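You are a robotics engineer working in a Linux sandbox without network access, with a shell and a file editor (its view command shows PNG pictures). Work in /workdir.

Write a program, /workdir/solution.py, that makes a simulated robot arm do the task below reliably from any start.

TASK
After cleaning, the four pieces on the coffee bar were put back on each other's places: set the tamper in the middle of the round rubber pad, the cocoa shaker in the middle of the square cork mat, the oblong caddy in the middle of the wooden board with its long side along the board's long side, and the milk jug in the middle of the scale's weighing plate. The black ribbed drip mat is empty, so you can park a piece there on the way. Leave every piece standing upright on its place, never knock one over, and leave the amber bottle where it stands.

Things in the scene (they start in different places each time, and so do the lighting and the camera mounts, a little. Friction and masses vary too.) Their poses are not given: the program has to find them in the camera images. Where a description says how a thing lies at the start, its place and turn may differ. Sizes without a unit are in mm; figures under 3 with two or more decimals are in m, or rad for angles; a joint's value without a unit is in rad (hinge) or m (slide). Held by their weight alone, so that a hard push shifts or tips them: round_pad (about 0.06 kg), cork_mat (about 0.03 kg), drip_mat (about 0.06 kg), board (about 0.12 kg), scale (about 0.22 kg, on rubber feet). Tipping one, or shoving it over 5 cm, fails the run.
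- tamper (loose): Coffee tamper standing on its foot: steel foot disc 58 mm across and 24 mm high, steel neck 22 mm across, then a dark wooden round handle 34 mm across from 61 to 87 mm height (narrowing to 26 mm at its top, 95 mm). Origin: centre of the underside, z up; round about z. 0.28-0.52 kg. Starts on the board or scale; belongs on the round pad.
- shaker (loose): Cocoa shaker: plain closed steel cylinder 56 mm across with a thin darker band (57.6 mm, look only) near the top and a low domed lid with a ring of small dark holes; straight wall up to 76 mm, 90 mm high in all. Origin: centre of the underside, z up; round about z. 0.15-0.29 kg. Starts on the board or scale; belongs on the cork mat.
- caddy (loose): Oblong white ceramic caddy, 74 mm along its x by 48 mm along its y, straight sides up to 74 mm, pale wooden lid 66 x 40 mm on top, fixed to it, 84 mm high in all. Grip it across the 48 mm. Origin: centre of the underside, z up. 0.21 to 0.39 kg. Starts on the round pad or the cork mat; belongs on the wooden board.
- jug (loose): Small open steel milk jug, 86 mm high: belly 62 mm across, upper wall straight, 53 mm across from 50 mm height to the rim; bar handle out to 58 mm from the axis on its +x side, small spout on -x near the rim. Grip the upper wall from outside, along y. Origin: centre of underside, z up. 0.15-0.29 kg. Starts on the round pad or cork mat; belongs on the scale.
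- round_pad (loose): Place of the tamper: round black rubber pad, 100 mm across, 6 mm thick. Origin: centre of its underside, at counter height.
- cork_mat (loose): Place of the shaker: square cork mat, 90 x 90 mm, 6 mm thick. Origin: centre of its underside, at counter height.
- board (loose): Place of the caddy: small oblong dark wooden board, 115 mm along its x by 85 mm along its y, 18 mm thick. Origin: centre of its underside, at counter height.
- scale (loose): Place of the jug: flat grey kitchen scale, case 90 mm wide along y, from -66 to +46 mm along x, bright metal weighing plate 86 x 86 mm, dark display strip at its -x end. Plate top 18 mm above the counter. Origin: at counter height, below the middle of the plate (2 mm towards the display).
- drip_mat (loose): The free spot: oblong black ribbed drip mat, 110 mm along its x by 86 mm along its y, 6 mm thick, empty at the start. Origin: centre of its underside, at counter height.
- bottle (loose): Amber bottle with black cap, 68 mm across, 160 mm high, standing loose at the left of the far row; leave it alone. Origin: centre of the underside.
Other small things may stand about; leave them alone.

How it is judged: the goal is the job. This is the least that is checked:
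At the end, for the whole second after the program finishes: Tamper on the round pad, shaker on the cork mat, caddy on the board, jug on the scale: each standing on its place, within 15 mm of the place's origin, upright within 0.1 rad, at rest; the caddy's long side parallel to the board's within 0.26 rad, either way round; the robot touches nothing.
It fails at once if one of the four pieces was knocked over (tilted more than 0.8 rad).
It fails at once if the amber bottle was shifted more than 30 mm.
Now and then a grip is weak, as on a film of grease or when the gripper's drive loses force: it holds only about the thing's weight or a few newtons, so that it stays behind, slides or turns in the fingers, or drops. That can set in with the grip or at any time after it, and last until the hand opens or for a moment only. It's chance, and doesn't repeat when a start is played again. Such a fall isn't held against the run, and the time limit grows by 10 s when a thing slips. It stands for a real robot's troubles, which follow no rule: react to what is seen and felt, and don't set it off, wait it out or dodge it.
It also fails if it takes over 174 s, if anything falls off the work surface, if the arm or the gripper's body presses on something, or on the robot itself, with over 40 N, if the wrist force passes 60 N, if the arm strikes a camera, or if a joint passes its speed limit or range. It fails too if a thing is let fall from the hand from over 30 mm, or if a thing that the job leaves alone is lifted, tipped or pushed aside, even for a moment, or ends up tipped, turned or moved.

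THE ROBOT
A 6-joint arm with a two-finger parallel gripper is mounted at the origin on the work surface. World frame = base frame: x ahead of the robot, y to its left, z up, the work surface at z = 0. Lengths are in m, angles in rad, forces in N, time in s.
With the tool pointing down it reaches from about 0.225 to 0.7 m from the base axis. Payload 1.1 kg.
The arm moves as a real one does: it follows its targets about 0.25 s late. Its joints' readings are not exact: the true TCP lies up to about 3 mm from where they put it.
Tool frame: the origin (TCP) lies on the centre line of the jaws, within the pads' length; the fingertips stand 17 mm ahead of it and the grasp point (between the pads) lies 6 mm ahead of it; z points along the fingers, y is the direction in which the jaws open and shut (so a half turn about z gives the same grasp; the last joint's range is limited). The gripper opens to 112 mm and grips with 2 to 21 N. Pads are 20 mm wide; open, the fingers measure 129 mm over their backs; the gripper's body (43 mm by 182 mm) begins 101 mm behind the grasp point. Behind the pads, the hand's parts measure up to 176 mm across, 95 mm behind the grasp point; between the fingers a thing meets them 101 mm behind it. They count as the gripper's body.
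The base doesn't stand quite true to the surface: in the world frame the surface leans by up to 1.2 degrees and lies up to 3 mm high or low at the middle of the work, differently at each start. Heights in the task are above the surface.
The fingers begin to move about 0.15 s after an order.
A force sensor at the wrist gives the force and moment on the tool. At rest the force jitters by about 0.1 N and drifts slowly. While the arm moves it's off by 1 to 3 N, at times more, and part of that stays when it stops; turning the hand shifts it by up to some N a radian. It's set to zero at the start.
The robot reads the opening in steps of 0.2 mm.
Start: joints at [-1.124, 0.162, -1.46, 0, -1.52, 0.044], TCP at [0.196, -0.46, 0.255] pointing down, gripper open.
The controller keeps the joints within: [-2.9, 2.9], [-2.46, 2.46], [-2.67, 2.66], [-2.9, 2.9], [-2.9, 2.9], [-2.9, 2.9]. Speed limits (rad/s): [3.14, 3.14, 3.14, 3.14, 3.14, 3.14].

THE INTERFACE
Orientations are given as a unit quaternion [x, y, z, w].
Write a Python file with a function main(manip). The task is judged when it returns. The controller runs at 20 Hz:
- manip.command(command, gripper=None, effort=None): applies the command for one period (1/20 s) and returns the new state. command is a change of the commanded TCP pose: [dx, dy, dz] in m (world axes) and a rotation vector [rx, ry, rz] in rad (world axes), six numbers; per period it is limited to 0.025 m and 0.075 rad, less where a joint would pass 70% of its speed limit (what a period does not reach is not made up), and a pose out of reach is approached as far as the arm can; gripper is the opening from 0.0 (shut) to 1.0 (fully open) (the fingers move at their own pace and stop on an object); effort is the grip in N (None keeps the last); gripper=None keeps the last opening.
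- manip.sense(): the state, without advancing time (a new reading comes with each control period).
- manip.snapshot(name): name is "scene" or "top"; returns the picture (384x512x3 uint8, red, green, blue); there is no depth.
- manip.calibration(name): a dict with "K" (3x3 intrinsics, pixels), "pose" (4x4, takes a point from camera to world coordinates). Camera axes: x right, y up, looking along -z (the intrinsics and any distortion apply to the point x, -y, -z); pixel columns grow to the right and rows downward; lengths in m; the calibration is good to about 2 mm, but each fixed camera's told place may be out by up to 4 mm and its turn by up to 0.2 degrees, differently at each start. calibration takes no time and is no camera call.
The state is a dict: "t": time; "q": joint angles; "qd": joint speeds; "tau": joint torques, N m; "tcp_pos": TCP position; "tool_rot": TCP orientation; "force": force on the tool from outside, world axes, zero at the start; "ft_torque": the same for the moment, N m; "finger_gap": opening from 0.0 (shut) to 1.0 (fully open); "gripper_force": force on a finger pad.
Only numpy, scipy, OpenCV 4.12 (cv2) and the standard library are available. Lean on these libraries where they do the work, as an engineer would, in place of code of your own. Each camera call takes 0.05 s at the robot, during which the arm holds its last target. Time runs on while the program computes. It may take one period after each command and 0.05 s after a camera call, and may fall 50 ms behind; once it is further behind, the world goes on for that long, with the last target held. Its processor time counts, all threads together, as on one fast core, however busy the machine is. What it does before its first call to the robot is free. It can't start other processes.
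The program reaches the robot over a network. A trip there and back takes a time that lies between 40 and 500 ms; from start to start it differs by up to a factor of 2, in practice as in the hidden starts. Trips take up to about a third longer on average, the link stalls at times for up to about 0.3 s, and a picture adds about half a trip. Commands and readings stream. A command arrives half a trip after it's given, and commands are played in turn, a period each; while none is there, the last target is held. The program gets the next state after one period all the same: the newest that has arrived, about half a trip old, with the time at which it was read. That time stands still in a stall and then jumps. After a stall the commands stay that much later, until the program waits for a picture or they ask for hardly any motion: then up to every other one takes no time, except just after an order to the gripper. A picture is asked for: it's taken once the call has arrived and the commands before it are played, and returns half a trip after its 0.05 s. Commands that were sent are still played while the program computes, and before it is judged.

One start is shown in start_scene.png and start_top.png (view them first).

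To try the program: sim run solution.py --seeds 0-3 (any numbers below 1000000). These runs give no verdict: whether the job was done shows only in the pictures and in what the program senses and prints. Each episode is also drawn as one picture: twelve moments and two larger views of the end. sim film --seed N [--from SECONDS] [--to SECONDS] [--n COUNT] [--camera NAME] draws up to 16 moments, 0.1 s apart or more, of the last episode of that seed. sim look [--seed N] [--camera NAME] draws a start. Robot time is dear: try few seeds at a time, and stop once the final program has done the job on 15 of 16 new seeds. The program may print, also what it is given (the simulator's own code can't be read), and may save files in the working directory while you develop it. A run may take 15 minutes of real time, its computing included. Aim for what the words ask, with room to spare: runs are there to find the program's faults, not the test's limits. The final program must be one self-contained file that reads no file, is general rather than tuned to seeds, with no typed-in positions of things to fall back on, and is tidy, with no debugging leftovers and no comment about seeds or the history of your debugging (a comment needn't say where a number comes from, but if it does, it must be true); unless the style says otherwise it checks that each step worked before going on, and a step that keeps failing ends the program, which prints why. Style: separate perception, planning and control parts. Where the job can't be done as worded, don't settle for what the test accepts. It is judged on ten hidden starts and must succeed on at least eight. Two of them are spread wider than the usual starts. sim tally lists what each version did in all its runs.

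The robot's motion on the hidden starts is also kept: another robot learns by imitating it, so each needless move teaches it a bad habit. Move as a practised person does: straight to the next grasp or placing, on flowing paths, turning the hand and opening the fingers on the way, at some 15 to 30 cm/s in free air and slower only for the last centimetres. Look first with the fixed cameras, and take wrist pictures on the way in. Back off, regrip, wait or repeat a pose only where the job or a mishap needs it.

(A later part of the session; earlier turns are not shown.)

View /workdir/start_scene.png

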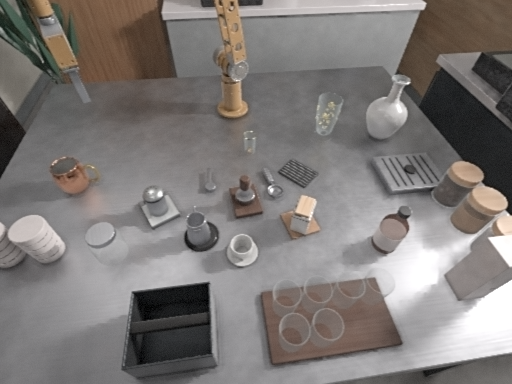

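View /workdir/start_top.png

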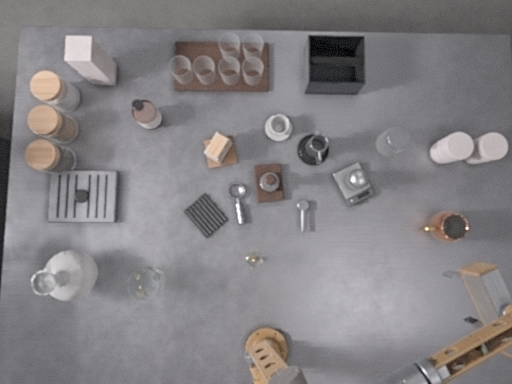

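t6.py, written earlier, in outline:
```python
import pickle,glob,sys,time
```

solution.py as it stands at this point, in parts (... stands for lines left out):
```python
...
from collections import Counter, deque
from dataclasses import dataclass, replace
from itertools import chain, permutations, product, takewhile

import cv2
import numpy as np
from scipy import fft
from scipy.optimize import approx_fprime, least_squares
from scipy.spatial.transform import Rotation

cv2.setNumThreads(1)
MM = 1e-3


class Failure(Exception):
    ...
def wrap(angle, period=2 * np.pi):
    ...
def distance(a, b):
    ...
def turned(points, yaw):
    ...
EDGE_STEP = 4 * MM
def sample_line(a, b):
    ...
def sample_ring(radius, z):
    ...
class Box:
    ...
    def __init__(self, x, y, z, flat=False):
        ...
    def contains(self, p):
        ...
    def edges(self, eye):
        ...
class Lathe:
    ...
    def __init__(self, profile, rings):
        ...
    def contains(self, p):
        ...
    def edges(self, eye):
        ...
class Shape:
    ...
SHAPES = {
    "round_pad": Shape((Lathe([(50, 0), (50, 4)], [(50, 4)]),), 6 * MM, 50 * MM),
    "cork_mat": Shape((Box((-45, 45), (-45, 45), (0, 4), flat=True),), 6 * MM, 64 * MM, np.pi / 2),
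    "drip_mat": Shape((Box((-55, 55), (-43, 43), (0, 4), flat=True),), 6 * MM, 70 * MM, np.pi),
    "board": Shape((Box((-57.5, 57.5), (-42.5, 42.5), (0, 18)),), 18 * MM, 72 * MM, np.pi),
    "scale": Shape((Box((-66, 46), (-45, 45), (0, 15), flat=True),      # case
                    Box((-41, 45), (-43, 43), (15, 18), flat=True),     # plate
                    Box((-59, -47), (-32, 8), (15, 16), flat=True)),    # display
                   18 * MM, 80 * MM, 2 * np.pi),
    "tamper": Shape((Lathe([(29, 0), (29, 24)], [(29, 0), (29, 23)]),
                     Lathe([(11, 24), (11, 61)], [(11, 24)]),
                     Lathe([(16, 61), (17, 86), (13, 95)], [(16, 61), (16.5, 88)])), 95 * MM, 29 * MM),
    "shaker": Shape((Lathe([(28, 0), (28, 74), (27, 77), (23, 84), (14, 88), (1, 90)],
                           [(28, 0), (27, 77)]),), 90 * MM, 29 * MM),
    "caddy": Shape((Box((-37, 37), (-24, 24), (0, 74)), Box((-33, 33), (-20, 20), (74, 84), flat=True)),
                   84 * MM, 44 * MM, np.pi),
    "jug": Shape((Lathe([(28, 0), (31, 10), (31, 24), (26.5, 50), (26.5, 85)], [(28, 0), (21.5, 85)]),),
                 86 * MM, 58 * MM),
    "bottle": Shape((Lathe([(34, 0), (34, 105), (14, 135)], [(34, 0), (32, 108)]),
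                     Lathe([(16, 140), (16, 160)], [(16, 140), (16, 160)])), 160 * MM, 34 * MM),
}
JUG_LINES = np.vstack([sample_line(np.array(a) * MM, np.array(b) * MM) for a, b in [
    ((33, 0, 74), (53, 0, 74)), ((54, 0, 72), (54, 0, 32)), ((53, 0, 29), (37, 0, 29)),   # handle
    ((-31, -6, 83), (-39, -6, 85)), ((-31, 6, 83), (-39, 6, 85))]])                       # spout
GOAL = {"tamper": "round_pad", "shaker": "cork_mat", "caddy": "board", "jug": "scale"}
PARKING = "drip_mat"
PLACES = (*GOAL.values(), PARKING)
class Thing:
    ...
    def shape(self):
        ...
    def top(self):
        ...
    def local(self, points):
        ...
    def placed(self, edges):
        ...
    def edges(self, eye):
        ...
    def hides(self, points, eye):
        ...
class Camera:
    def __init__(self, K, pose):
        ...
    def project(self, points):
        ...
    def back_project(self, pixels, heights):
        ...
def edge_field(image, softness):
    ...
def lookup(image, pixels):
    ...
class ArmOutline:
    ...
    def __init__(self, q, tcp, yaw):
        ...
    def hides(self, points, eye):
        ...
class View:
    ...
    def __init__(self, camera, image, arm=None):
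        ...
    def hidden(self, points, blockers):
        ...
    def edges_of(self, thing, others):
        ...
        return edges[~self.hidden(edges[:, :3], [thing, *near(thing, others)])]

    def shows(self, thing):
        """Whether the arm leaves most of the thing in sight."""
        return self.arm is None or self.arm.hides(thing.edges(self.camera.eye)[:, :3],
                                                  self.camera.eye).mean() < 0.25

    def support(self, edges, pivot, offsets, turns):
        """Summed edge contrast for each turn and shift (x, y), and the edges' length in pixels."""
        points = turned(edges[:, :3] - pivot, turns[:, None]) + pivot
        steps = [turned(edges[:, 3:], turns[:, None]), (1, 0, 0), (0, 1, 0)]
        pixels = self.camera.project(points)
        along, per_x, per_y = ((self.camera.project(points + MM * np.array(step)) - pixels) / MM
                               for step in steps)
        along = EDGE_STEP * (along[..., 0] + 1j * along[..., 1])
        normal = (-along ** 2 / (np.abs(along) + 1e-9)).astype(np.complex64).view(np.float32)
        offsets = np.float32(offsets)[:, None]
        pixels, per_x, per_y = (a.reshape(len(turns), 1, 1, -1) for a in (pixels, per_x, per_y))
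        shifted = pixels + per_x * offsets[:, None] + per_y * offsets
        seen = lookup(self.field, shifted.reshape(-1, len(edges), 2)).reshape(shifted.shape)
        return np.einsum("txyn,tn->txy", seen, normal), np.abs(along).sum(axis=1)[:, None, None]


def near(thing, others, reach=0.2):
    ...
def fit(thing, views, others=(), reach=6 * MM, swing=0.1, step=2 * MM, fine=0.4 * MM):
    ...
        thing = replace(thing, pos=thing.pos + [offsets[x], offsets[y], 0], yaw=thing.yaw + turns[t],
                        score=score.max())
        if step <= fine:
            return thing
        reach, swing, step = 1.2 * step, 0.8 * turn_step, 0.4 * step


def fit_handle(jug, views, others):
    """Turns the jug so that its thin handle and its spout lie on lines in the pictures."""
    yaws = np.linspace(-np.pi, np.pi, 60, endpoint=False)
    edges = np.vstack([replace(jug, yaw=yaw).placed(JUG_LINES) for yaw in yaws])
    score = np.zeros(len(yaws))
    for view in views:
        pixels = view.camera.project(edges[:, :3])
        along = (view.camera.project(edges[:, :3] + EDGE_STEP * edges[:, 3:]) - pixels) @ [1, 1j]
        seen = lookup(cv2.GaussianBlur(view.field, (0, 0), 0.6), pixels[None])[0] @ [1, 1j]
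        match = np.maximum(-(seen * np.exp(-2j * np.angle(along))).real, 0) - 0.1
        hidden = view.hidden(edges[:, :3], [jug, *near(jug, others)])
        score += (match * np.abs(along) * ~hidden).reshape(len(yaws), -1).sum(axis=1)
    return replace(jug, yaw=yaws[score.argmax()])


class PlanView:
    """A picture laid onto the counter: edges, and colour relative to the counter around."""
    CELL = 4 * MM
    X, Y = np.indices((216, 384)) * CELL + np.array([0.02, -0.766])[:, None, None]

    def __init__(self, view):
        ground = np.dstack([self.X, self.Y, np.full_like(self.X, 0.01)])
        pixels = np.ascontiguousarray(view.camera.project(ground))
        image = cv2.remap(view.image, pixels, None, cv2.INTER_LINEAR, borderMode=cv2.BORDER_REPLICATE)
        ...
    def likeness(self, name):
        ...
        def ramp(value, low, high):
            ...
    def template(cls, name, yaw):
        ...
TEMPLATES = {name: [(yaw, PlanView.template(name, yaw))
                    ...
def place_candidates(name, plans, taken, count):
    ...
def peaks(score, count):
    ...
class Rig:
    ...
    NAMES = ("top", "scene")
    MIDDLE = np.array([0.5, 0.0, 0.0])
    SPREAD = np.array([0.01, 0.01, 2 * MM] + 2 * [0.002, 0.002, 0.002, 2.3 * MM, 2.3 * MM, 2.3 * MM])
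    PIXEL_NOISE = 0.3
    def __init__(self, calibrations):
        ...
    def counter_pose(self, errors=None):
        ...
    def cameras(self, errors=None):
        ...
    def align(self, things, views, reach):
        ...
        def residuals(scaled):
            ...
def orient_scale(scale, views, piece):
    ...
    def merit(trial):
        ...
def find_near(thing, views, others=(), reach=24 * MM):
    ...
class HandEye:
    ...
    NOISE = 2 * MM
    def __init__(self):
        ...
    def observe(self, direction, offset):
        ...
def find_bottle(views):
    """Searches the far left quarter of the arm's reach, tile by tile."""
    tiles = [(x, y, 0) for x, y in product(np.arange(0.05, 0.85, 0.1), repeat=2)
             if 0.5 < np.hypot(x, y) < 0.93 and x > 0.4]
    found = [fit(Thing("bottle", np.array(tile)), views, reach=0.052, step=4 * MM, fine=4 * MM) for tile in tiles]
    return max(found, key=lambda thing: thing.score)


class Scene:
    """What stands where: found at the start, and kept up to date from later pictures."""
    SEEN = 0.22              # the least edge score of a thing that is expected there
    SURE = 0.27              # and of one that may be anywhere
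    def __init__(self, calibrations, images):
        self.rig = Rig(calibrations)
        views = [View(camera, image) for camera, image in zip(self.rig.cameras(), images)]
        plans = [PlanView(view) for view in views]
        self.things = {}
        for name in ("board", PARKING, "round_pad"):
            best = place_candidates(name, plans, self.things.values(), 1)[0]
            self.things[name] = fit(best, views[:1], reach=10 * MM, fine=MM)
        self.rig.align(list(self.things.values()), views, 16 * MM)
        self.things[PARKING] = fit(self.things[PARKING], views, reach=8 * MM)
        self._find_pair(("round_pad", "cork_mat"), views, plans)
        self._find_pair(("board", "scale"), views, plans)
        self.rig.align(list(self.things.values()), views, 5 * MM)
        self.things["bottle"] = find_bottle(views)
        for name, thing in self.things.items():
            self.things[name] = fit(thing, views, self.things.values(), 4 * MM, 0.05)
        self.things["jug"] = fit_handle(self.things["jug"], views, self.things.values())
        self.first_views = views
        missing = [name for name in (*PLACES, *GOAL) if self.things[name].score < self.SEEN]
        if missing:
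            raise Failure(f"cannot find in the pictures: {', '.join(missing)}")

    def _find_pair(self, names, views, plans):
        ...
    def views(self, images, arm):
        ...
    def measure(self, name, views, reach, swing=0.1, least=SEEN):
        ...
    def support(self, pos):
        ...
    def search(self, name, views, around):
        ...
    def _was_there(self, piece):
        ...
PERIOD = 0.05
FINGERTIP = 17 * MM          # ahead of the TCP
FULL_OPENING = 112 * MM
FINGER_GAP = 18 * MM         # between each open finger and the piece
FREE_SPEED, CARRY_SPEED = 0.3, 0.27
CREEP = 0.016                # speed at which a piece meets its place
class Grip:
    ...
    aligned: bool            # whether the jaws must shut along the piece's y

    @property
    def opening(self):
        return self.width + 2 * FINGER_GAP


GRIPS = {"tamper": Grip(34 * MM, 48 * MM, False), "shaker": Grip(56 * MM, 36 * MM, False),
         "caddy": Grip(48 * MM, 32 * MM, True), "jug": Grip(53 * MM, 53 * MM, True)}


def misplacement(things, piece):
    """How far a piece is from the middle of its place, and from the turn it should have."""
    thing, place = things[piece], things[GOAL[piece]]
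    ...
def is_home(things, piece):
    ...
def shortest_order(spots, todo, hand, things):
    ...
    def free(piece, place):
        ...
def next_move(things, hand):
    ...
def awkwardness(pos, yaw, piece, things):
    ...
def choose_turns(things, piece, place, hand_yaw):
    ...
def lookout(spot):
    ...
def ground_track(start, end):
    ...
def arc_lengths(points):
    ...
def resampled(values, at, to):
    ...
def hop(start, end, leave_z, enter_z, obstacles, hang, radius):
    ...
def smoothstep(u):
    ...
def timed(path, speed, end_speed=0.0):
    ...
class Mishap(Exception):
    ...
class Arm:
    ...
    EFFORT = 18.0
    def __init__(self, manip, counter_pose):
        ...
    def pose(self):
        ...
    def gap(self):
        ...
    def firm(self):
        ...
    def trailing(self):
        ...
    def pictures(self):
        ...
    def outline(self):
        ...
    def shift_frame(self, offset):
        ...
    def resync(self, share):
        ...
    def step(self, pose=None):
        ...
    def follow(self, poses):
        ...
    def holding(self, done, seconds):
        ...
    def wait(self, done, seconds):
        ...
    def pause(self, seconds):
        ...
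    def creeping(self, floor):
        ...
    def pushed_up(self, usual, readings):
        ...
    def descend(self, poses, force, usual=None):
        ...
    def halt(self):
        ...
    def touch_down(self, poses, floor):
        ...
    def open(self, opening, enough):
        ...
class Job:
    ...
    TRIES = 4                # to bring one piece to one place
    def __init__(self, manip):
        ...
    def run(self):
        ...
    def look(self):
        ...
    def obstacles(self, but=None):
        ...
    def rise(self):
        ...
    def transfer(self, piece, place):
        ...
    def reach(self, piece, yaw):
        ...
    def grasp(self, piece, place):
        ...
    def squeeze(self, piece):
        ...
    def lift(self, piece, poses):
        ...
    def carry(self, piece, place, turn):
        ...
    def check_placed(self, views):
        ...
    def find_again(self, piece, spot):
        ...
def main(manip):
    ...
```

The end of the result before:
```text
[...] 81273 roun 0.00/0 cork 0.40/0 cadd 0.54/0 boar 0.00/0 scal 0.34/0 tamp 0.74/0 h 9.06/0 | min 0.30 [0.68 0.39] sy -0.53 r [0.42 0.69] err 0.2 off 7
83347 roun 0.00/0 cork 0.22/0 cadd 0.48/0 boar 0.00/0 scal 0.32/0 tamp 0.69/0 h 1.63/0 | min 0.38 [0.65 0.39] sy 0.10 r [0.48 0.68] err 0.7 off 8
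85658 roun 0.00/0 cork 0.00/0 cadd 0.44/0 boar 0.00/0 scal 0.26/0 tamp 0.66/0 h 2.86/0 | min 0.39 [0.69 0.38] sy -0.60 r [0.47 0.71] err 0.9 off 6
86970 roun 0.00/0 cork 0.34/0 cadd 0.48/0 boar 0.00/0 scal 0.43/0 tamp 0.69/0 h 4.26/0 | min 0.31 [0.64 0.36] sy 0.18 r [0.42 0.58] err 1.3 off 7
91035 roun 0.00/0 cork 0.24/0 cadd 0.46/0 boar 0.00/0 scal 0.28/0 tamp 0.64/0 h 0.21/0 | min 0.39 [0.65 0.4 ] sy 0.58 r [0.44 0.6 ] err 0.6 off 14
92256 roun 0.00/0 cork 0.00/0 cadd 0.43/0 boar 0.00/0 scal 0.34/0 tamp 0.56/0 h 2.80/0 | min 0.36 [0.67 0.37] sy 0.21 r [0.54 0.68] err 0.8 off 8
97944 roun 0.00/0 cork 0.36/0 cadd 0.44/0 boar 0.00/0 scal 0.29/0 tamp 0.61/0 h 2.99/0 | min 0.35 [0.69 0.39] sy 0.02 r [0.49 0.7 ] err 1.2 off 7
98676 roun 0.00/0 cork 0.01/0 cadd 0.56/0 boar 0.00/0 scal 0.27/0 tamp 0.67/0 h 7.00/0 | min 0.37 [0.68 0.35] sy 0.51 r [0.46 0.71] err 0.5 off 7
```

```bash
cd /workdir; cat > t7.py <<'E'
import t6
from t6 import *
rows=[]
for tag in '23125 58033 91035 40877 75474 40845 15693 05690'.split():
    d=pickle.load(open('data/h%s.pkl'%tag,'rb')); sc=Scene([d[n+'_cal'] for n in Rig.NAMES],[d[n] for n in Rig.NAMES]); th=sc.things
    w=min(th.values(),key=lambda t:t.score); print(tag,w.name,round(w.score,2))
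    class V: pass
    raw=draw({'jug':th['jug']},[type('V',(),dict(camera=v.camera,image=v.image,edges_of=lambda s,t,o:np.zeros((0,6))))() for v in sc.first_views],['jug'],5,25)
    rows.append(np.hstack([raw,draw(th,sc.first_views,[w.name],5,25)]))
cv2.imwrite('pics/a.png',np.hstack([np.vstack(rows[:4]),np.vstack(rows[4:])])[...,::-1])
E
python3 t7.py
```

View /workdir/pics/a.png

```text
23125 bottle 0.35
58033 tamper 0.3
91035 tamper 0.39
40877 tamper 0.33
75474 tamper 0.31
40845 tamper 0.24
15693 bottle 0.27
05690 shaker 0.28
```

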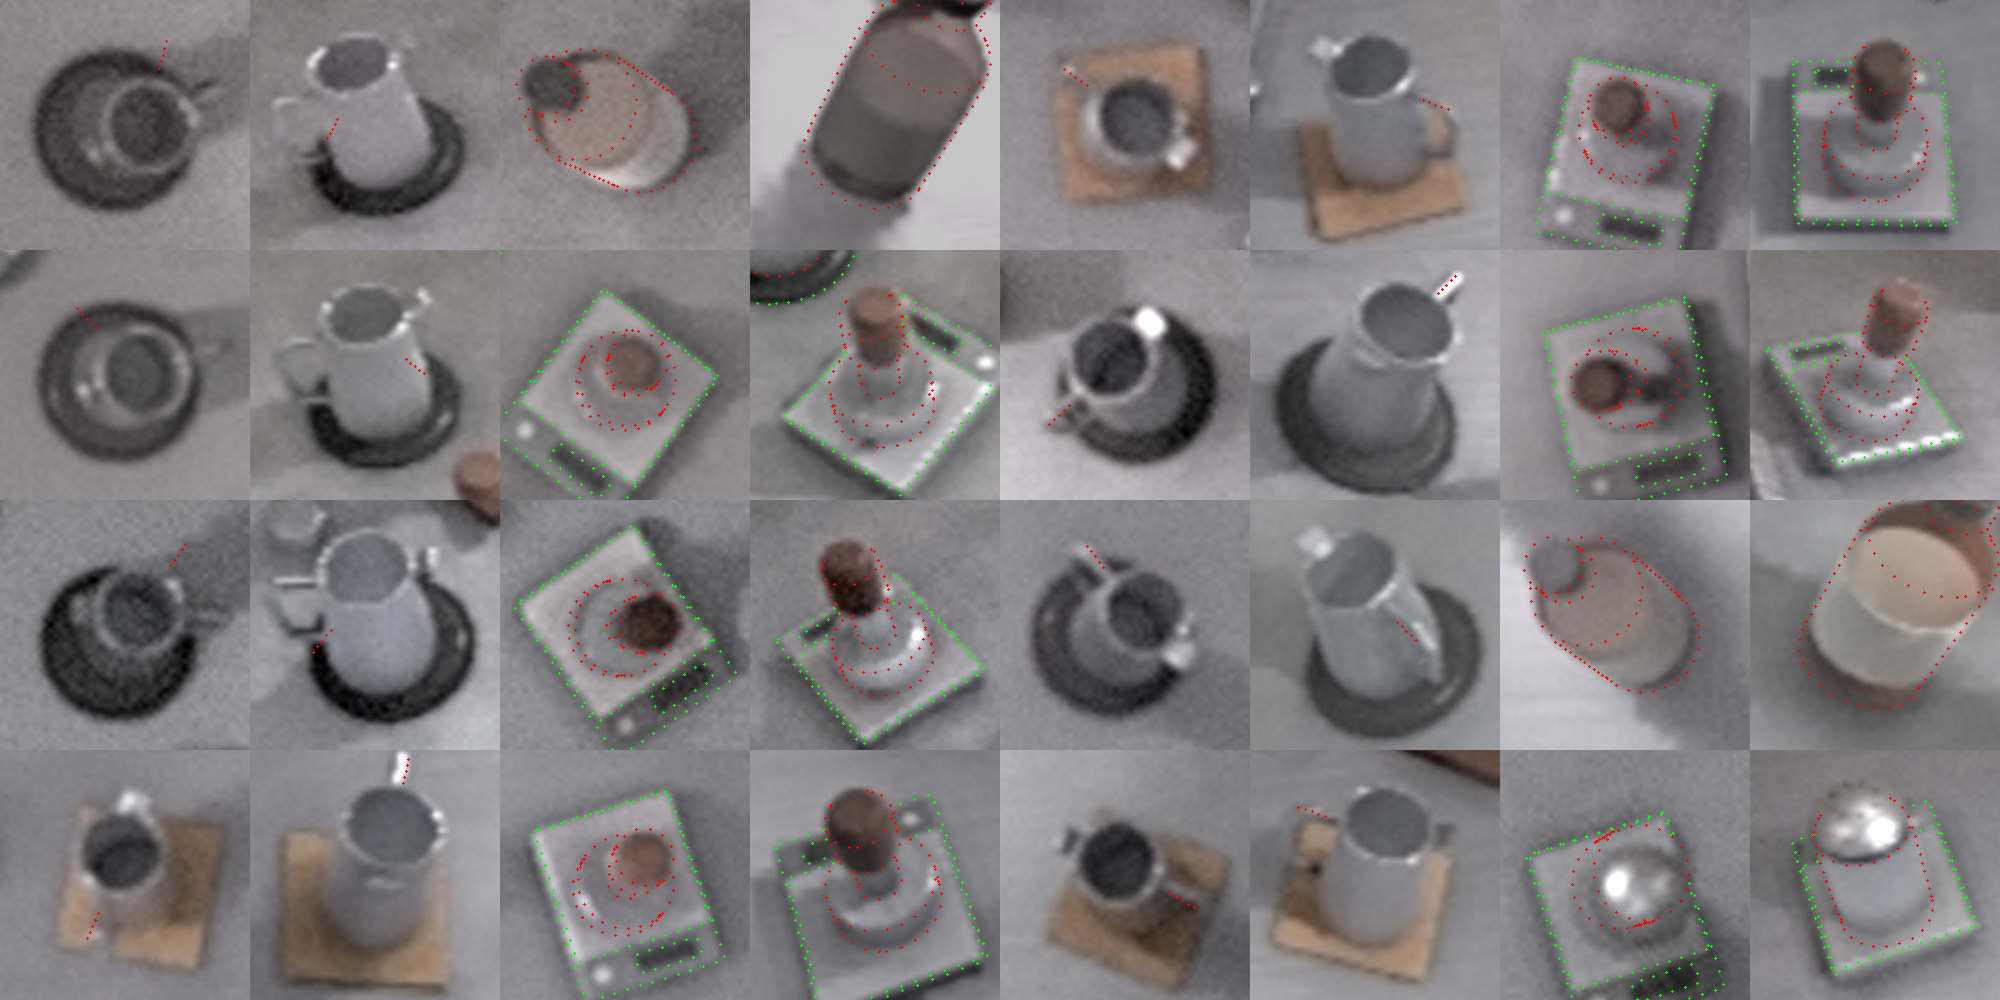

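```bash
cd /workdir; cat > t8.py <<'E'
import pickle,glob,os
from solution import *
np.set_printoptions(precision=1,suppress=True,linewidth=200)
D=[]
for f in sorted(glob.glob('data/*.pkl')):
    d=pickle.load(open(f,'rb')); sc=Scene([d[n+'_cal'] for n in Rig.NAMES],[d[n] for n in Rig.NAMES])
    y={'23125':-1.13,'58033':-1.22,'91035':-1.57}.get(f[6:11],sc.things['jug'].yaw); D.append((f,sc,y))
yaws = np.linspace(-np.pi, np.pi, 60, endpoint=False)
def px(view,edges):
    p = view.camera.project(edges[:, :3]) @ [1,1j]
    return p, view.camera.project(edges[:, :3] + EDGE_STEP * edges[:, 3:]) @ [1, 1j]-p
def prep(sc):
    jug=sc.things['jug']; others=sc.things.values(); out=[]
    edges = np.vstack([replace(jug, yaw=yaw).placed(JUG_LINES) for yaw in yaws])
    for view in sc.first_views:
        p,al=px(view,edges); hidden = view.hidden(edges[:, :3], [jug, *near(jug, others)])
        K=np.vstack([view.edges_of(t,others) for t in others if distance(t.pos,jug.pos)<0.16]); kp,ka=px(view,K)
        out.append((view,p,al,hidden,np.abs(p[:,None]-kp),np.cos(2*(np.angle(al)[:,None]-np.angle(ka))),{s:edge_field(view.image,s) for s in (0.015,0.03,0.06)}))
    return out
PP=[prep(sc) for _,sc,_ in D]
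res=[]
for soft,S,B,R,C in product((0.015,0.03,0.06),(0.6,0.9),(0.05,0.12,0.2),(0,2,3),(0,-0.15)):
    m=[]
    for (f,sc,y),P in zip(D,PP):
        score=0
        for view,p,al,hidden,dd,cc,F in P:
            seen = lookup(cv2.GaussianBlur(F[soft], (0, 0), S), np.c_[p.real,p.imag][None])[0] @ [1, 1j]
            match = np.maximum(-(seen * np.exp(-2j * np.angle(al))).real, C) - B
            ex=((dd<R)&(cc>0.3)).any(1)
            score=score+(match*np.abs(al)*~hidden*~ex).reshape(60,-1).sum(1)
        far=np.abs(wrap(yaws-y,np.pi))>0.55; m.append((score[~far].max()-score[far].max())/score.std())
    res.append((np.sort(m)[:4].mean(),soft,S,B,R,C,np.sort(m)[:6],np.mean(m),D[np.argmin(m)][0]))
for r in sorted(res,key=lambda r:-r[0])[:14]: print(r[1:])
print([r for r in res if r[1:6]==(0.06,0.6,0.12,0,0)])
E
python3 t8.py
```

```text
(0.06, 0.6, 0.05, 3, 0, array([1.4, 1.7, 1.9, 1.9, 2.1, 2.1]), np.float64(3.1880051224513757), 'data/h05690.pkl')
(0.06, 0.9, 0.05, 3, 0, array([1.5, 1.5, 1.7, 1.9, 1.9, 1.9]), np.float64(3.0741926204098404), 'data/h05690.pkl')
(0.06, 0.6, 0.12, 3, 0, array([1.3, 1.5, 1.7, 1.7, 1.9, 2. ]), np.float64(3.0993806343896018), 'data/h85658.pkl')
(0.06, 0.9, 0.12, 3, 0, array([1.1, 1.6, 1.6, 1.7, 1.7, 1.7]), np.float64(2.9302893614038976), 'data/h85658.pkl')
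(0.03, 0.9, 0.12, 3, 0, array([1.4, 1.4, 1.5, 1.5, 1.6, 1.6]), np.float64(2.8610794703931006), 'data/h85658.pkl')
(0.03, 0.6, 0.12, 3, 0, array([1.2, 1.4, 1.4, 1.5, 1.7, 1.8]), np.float64(3.0006104713433035), 'data/h12634.pkl')
(0.06, 0.6, 0.05, 2, 0, array([0.9, 1. , 1.7, 1.7, 1.9, 2. ]), np.float64(3.048103307057951), 'data/g010.pkl')
(0.03, 0.6, 0.05, 3, 0, array([1. , 1.3, 1.5, 1.5, 1.8, 1.9]), np.float64(2.970798042944718), 'data/h05690.pkl')
(0.03, 0.9, 0.05, 3, 0, array([0.9, 1.1, 1.2, 1.4, 1.5, 1.6]), np.float64(2.857573581480264), 'data/h05690.pkl')
(0.06, 0.6, 0.12, 2, 0, array([0.5, 0.9, 1.4, 1.6, 1.8, 1.9]), np.float64(2.974081168843536), 'data/g010.pkl')
(0.06, 0.9, 0.05, 2, 0, array([0.7, 1. , 1.2, 1.4, 1.6, 1.9]), np.float64(2.846718496659794), 'data/h91035.pkl')
(0.015, 0.6, 0.12, 3, 0, array([0.8, 1. , 1.1, 1.4, 1.4, 1.5]), np.float64(2.8092374288134434), 'data/h12634.pkl')
(0.03, 0.6, 0.05, 2, 0, array([0.6, 0.9, 1.3, 1.4, 1.5, 1.7]), np.float64(2.8510216936664974), 'data/g010.pkl')
(0.03, 0.6, 0.12, 2, 0, array([0.3, 0.8, 1.5, 1.5, 1.6, 1.6]), np.float64(2.8517634661946234), 'data/g010.pkl')
[(np.float64(-0.21128039733205464), 0.06, 0.6, 0.12, 0, 0, array([-0.6, -0.2, -0.2,  0.3,  1. ,  1. ]), np.float64(2.0701604896881283), 'data/h23125.pkl')]
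```

```bash
cd /workdir; python3 - <<'E'
s=open('solution.py').read()
def rep(a,b):
    global s
    assert s.count(a)==1,(a,s.count(a)); s=s.replace(a,b)
i=s.index('def fit_handle('); j=s.index('class PlanView')
s=s[:i]+'''def fit_handle(jug, views, others):
    """Turns the jug so that its thin handle and its spout lie on lines that nothing else explains."""
    yaws = np.linspace(-np.pi, np.pi, 60, endpoint=False)
    edges = np.vstack([replace(jug, yaw=yaw).placed(JUG_LINES) for yaw in yaws])
    around = [jug, *(o for o in others if o.name != jug.name and distance(o.pos, jug.pos) < 0.16)]
    score = np.zeros(len(yaws))
    for view in views:
        pixels, along = view.strokes(edges)
        known, known_along = view.strokes(np.vstack([view.edges_of(thing, around) for thing in around]))
        parallel = np.cos(2 * (np.angle(along)[:, None] - np.angle(known_along))) > 0.3
        explained = (parallel & (cdist(pixels, known) < 3)).any(axis=1)
        usable = ~explained & ~view.hidden(edges[:, :3], [jug, *near(jug, others)])
        seen = lookup(cv2.GaussianBlur(view.field, (0, 0), 0.6), pixels[None])[0] @ [1, 1j]
        match = np.maximum(-(seen * np.exp(-2j * np.angle(along))).real, 0) - 0.05
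        score += (match * np.abs(along) * usable).reshape(len(yaws), -1).sum(axis=1)
    return replace(jug, yaw=yaws[score.argmax()])


'''+s[j:]
rep('''    def support(self, edges,''','''    def strokes(self, edges):
        """Where the edge samples lie in the picture, and their extent there as complex numbers."""
        pixels = self.camera.project(edges[:, :3])
        return pixels, (self.camera.project(edges[:, :3] + EDGE_STEP * edges[:, 3:]) - pixels) @ [1, 1j]

    def support(self, edges,''')
rep("from scipy.spatial.transform","from scipy.spatial.distance import cdist\nfrom scipy.spatial.transform")
rep("views, 16 * MM)","views, 24 * MM)")
rep("SEEN = 0.22 ","SEEN = 0.2  ")
open('solution.py','w').write(s)
E
cat > t9.py <<'E'
import pickle,glob,copy
from solution import *
np.set_printoptions(precision=1,suppress=True,linewidth=200)
rng=np.random.default_rng(0); W=[]
for f in sorted(glob.glob('data/*.pkl')):
    d=pickle.load(open(f,'rb')); cal=[d[n+'_cal'] for n in Rig.NAMES]; im=[d[n] for n in Rig.NAMES]
    a=Scene(cal,im)
    if f[6:11] in('23125','58033','91035'): print(f,a.things['jug'].yaw)
    cal2=copy.deepcopy(cal)
    for c in cal2:
        c['pose'][:3,3]+=rng.uniform(-3,3,3)*MM; c['pose'][:3,:3]=Rotation.from_rotvec(rng.uniform(-.002,.002,3)).as_matrix()@c['pose'][:3,:3]
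    g=rng.choice([0.55,0.7,1.35])*rng.uniform(.9,1.1,3); im2=[np.clip(x*g+rng.normal(0,2.5,x.shape),0,255).astype('u1') for x in im]
    try: b=Scene(cal2,im2)
    except Failure as e: print(f,g,e); continue
    D=np.array([(b.things[n].pos-a.things[n].pos)[:2] for n in a.things])*1e3; D-=np.median(D,0); e=np.linalg.norm(D,axis=1)
    y={n:abs(wrap(b.things[n].yaw-a.things[n].yaw,p)) for n,p in (('jug',np.pi),('caddy',np.pi),('board',np.pi),('scale',2*np.pi))}
    W.append(e.max())
    if e.max()>4.5 or y['jug']>.35 or max(y['caddy'],y['board'],y['scale'])>.08: print(f,g,list(a.things)[e.argmax()],e.max().round(1),{k:round(float(v),2) for k,v in y.items()})
print(np.sort(W))
d=pickle.load(open('data/g000.pkl','rb')); c=Camera(**d['scene_cal']); t=Camera(**d['top_cal'])
def tri(ps,pt):
    h=np.linspace(0,.3,301); A=c.back_project(np.tile(np.array(ps)/3,(301,1)),h);B=t.back_project(np.tile(np.array(pt)/3,(301,1)),h); i=np.linalg.norm(A-B,axis=1).argmin(); return (A[i]*1e3).round()
print('flower',tri((978,272),(440,888)),'tumbler',tri((632,365),(885,805)),'jar',tri((262,733),(1205,413)),'cup',tri((735,740),(826,382)),'mug',tri((152,505),(1378,686)),'vase',tri((1195,202),(141,888)))
E
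python3 t9.py
```

```text
data/g008.pkl [0.6 0.6 0.5] cork_mat 4.8 {'jug': 0.0, 'caddy': 0.0, 'board': 0.0, 'scale': 0.0}
data/h23125.pkl -1.1519173063162575
data/h39236.pkl [0.5 0.6 0.6] shaker 5.7 {'jug': 0.0, 'caddy': 0.0, 'board': 0.0, 'scale': 0.0}
data/h40845.pkl [0.6 0.5 0.5] tamper 5.3 {'jug': 0.0, 'caddy': 0.01, 'board': 0.01, 'scale': 0.01}
data/h58033.pkl -1.3613568165555772
data/h58033.pkl [0.5 0.6 0.5] drip_mat 11.9 {'jug': 0.1, 'caddy': 0.01, 'board': 0.01, 'scale': 0.01}
data/h91035.pkl -1.5707963267948966
[ 0.5  0.6  0.6  0.6  0.7  0.7  0.7  0.7  0.8  0.8  0.8  0.8  0.8  0.8  0.9  1.   1.   1.   1.   1.   1.1  1.1  1.1  1.2  1.2  1.3  1.3  1.3  1.3  1.3  1.3  1.4  1.4  1.4  1.5  1.6  1.6  1.6  1.6
  1.7  1.7  1.8  2.   2.6  3.1  3.2  3.4  3.4  4.   4.2  4.4  4.4  4.8  5.3  5.7 11.9]
flower [206. 335. 152.] tumbler [267. -64. 122.] jar [ 634. -390.   84.] cup [681. -21.  40.] mug [ 366. -531.   95.] vase [224. 560. 223.]
```

```bash
cd /workdir; sed -i 's/Grip(56 \* MM, 36 \* MM/Grip(56 * MM, 43 * MM/; s/Grip(48 \* MM, 32 \* MM/Grip(48 * MM, 41 * MM/' solution.py
cat > inj.py <<'E'
_I=dict(weak=0,drop=0,n=0)
def INJECT(s,c,g,e):
    j=s.job
    if j is None or not hasattr(j,'tries'): return c,g,e
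    k=sum(j.tries.values()); a=j.arm
    if k==1 and _I['weak']<2:
        if a.held_width and c[2]>0.002: _I['weak']=1
        if _I['weak']==1:
            if g>0: _I['weak']=2
            else: e=2.0
    if k==3 and a.held_width and _I['drop']==0 and np.hypot(c[0],c[1])>0.008:
        _I['n']+=1
        if _I['n']==9: _I['drop']=1; print('INJECT drop',a.pose*1e3)
    if 0<_I['drop']<5: _I['drop']+=1; g=1.0
    return c,g,e
E
cat solution.py wrap.py inj.py > dev.py; sim run dev.py --seeds 20-23 > out.txt;  grep -v "measure .*\(_pad\|_mat\|board\|scale\) True" out.txt
```

```text
seed 20: ran (27.74 s, 1.07 s of it while the program computed)
  peaks (forces smoothed over 0.04 s; joint_speed as a share of its limit): {'wrist_N': 11.06, 'joint_speed': 0.23}
  printed:
      1.1 __init__ boar 0.54 drip 0.64 roun 0.68 cork 0.37 jug 0.58 cadd 0.40 scal 0.47 shak 0.60 tamp 0.38 bott 0.46
      4.7 grasp shaker->drip_mat gap 55.9 F 18.0 f [-0.  -0.4  0.7] bias [0. 0.]
    the grip on the shaker is weak; gripping again
     10.4 carry dz 5.0 dxy [ 0.8 -1.7]
     14.0 measure    shaker True [1, 1] d [ 0.  -4.8] yaw 0.00 sc 0.33
     14.2 grasp caddy->board gap 48.0 F 18.0 f [-0.3 -0.9  0.1] bias [-1.5 -1.7]
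     17.6 carry dz -0.4 dxy [-1.  -1.7]
     20.7 measure    caddy True [1, 1] d [ 2.  -0.8] yaw 0.00 sc 0.55
     20.9 grasp shaker->cork_mat gap 55.9 F 18.0 f [-0.3 -0.1  0.4] bias [-1.3 -2. ]
    INJECT drop [ 468.7 -329.5  183.2   95.8]
     22.8 carry Mishap('slipped out of the fingers')
    the shaker slipped out of the fingers; looking for it
     24.3 search shaker False [ 460.3 -364.1    6. ] sc 0.33
     26.4 search shaker False [ 460.3 -364.1    6. ] sc 0.33
    stopped: the shaker is not standing upright anywhere near where it was lost
    log 1907
seed 21: ran (30.14 s, 1.02 s of it while the program computed)
  peaks (forces smoothed over 0.04 s; joint_speed as a share of its limit): {'wrist_N': 9.72, 'joint_speed': 0.32}
  printed:
      1.2 __init__ boar 0.55 drip 0.63 roun 0.65 cork 0.37 cadd 0.56 jug 0.55 scal 0.50 shak 0.52 tamp 0.41 bott 0.42
      4.7 grasp caddy->drip_mat gap 48.2 F 17.9 f [-0.2 -1.3 -0.3] bias [0. 0.]
    the grip on the caddy is weak; gripping again
     11.8 carry dz 5.2 dxy [-0.1  2.1]
     15.6 measure    caddy True [1, 1] d [0.  4.8] yaw 0.02 sc 0.40
     15.6 measure    round_pad None [0, 0] d [0. 0.] yaw 0.00 sc 0.65
     15.6 grasp tamper->round_pad gap 33.1 F 18.0 f [-0.2 -1.4  0.7] bias [-0.8  1.2]
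     18.8 carry dz 1.6 dxy [-0.5  1.2]
     22.3 measure    tamper True [1, 1] d [-0.8  2. ] yaw 0.00 sc 0.51
     22.4 grasp jug->scale gap 55.6 F 18.0 f [ 0.5 -0.4 -0.2] bias [-0.6  1.4]
    INJECT drop [560.4  72.  157.4 428.6]
     24.4 carry Mishap('slipped out of the fingers')
    the jug slipped out of the fingers; looking for it
     25.8 search jug False [556.2  94.3   6. ] sc 0.55
     28.8 search jug False [556.2  94.3   6. ] sc 0.55
    stopped: the jug is not standing upright anywhere near where it was lost
    log 2707
seed 22: ran (29.44 s, 1.41 s of it while the program computed)
  peaks (forces smoothed over 0.04 s; joint_speed as a share of its limit): {'wrist_N': 9.02, 'joint_speed': 0.28}
  printed:
      1.4 __init__ boar 0.58 drip 0.64 roun 0.73 cork 0.49 cadd 0.46 jug 0.45 scal 0.47 tamp 0.47 shak 0.36 bott 0.36
      4.4 grasp tamper->drip_mat gap 33.3 F 18.0 f [-0.6 -1.  -0.1] bias [0. 0.]
      5.6 carry Mishap('slipped out of the fingers')
    the tamper slipped out of the fingers; looking for it
      7.2 measure    tamper False [0, 1] d [0. 0.] yaw 0.00 sc 0.47
      8.0 search tamper False [ 356.  -292.5   18. ] sc 0.47
     10.4 search tamper True [ 353.2 -291.9   18. ] sc 0.45
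     13.0 grasp shaker->drip_mat gap 55.9 F 18.0 f [ 0.7 -1.4 -0.5] bias [0. 0.]
     17.0 carry dz -0.3 dxy [ 0.5 -0.1]
     20.6 measure    shaker True [1, 1] d [-1.2  0.8] yaw 0.00 sc 0.49
     20.7 grasp jug->scale gap 55.4 F 18.0 f [1.  1.1 0.7] bias [0.1 0.5]
    INJECT drop [598.7 227.2 142.6 949.1]
     22.7 carry Mishap('slipped out of the fingers')
    the jug slipped out of the fingers; looking for it
     25.3 search jug False [608.2 231.    6. ] sc 0.45
     28.1 search jug False [608.2 231.    6. ] sc 0.45
    stopped: the jug is not standing upright anywhere near where it was lost
    log 5565
seed 23: ran (31.04 s, 3.32 s of it while the program computed)
  peaks (forces smoothed over 0.04 s; joint_speed as a share of its limit): {'wrist_N': 9.95, 'joint_speed': 0.55}
  printed:
      1.2 __init__ boar 0.55 drip 0.59 roun 0.67 cork 0.39 jug 0.49 cadd 0.42 scal 0.53 tamp 0.49 shak 0.42 bott 0.38
      4.1 grasp jug->drip_mat gap 55.9 F 18.0 f [-0.   1.8  1.4] bias [0. 0.]
    the grip on the jug is weak; gripping again
     10.0 carry dz 2.8 dxy [ 1.1 -3. ]
     13.0 measure    jug True [1, 1] d [ 5.2 -6.8] yaw 0.00 sc 0.46
     13.1 grasp tamper->round_pad gap 32.9 F 18.0 f [-0.6  0.6  0. ] bias [-0.4 -1.4]
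     17.7 carry dz 2.2 dxy [ 0.8 -3.1]
     21.1 measure    tamper True [1, 1] d [-4.  -3.2] yaw 0.00 sc 0.47
     21.2 grasp caddy->board gap 48.2 F 18.0 f [-1.6  0.9  0.4] bias [-0.6 -2. ]
    INJECT drop [  480.6   -53.1   170.9 -1420.5]
     23.2 carry Mishap('slipped out of the fingers')
    the caddy slipped out of the fingers; looking for it
     25.5 search caddy False [457.7 -77.3   6. ] sc 0.42
     29.7 search caddy False [457.7 -77.3   6. ] sc 0.42
    stopped: the caddy is not standing upright anywhere near where it was lost
    log 7022
seed 20 drawn, picture: /workdir/pics/film_73_20.png
seed 21 drawn, picture: /workdir/pics/film_73_21.png
seed 22 drawn, picture: /workdir/pics/film_73_22.png
seed 23 drawn, picture: /workdir/pics/film_73_23.png
4 run
```

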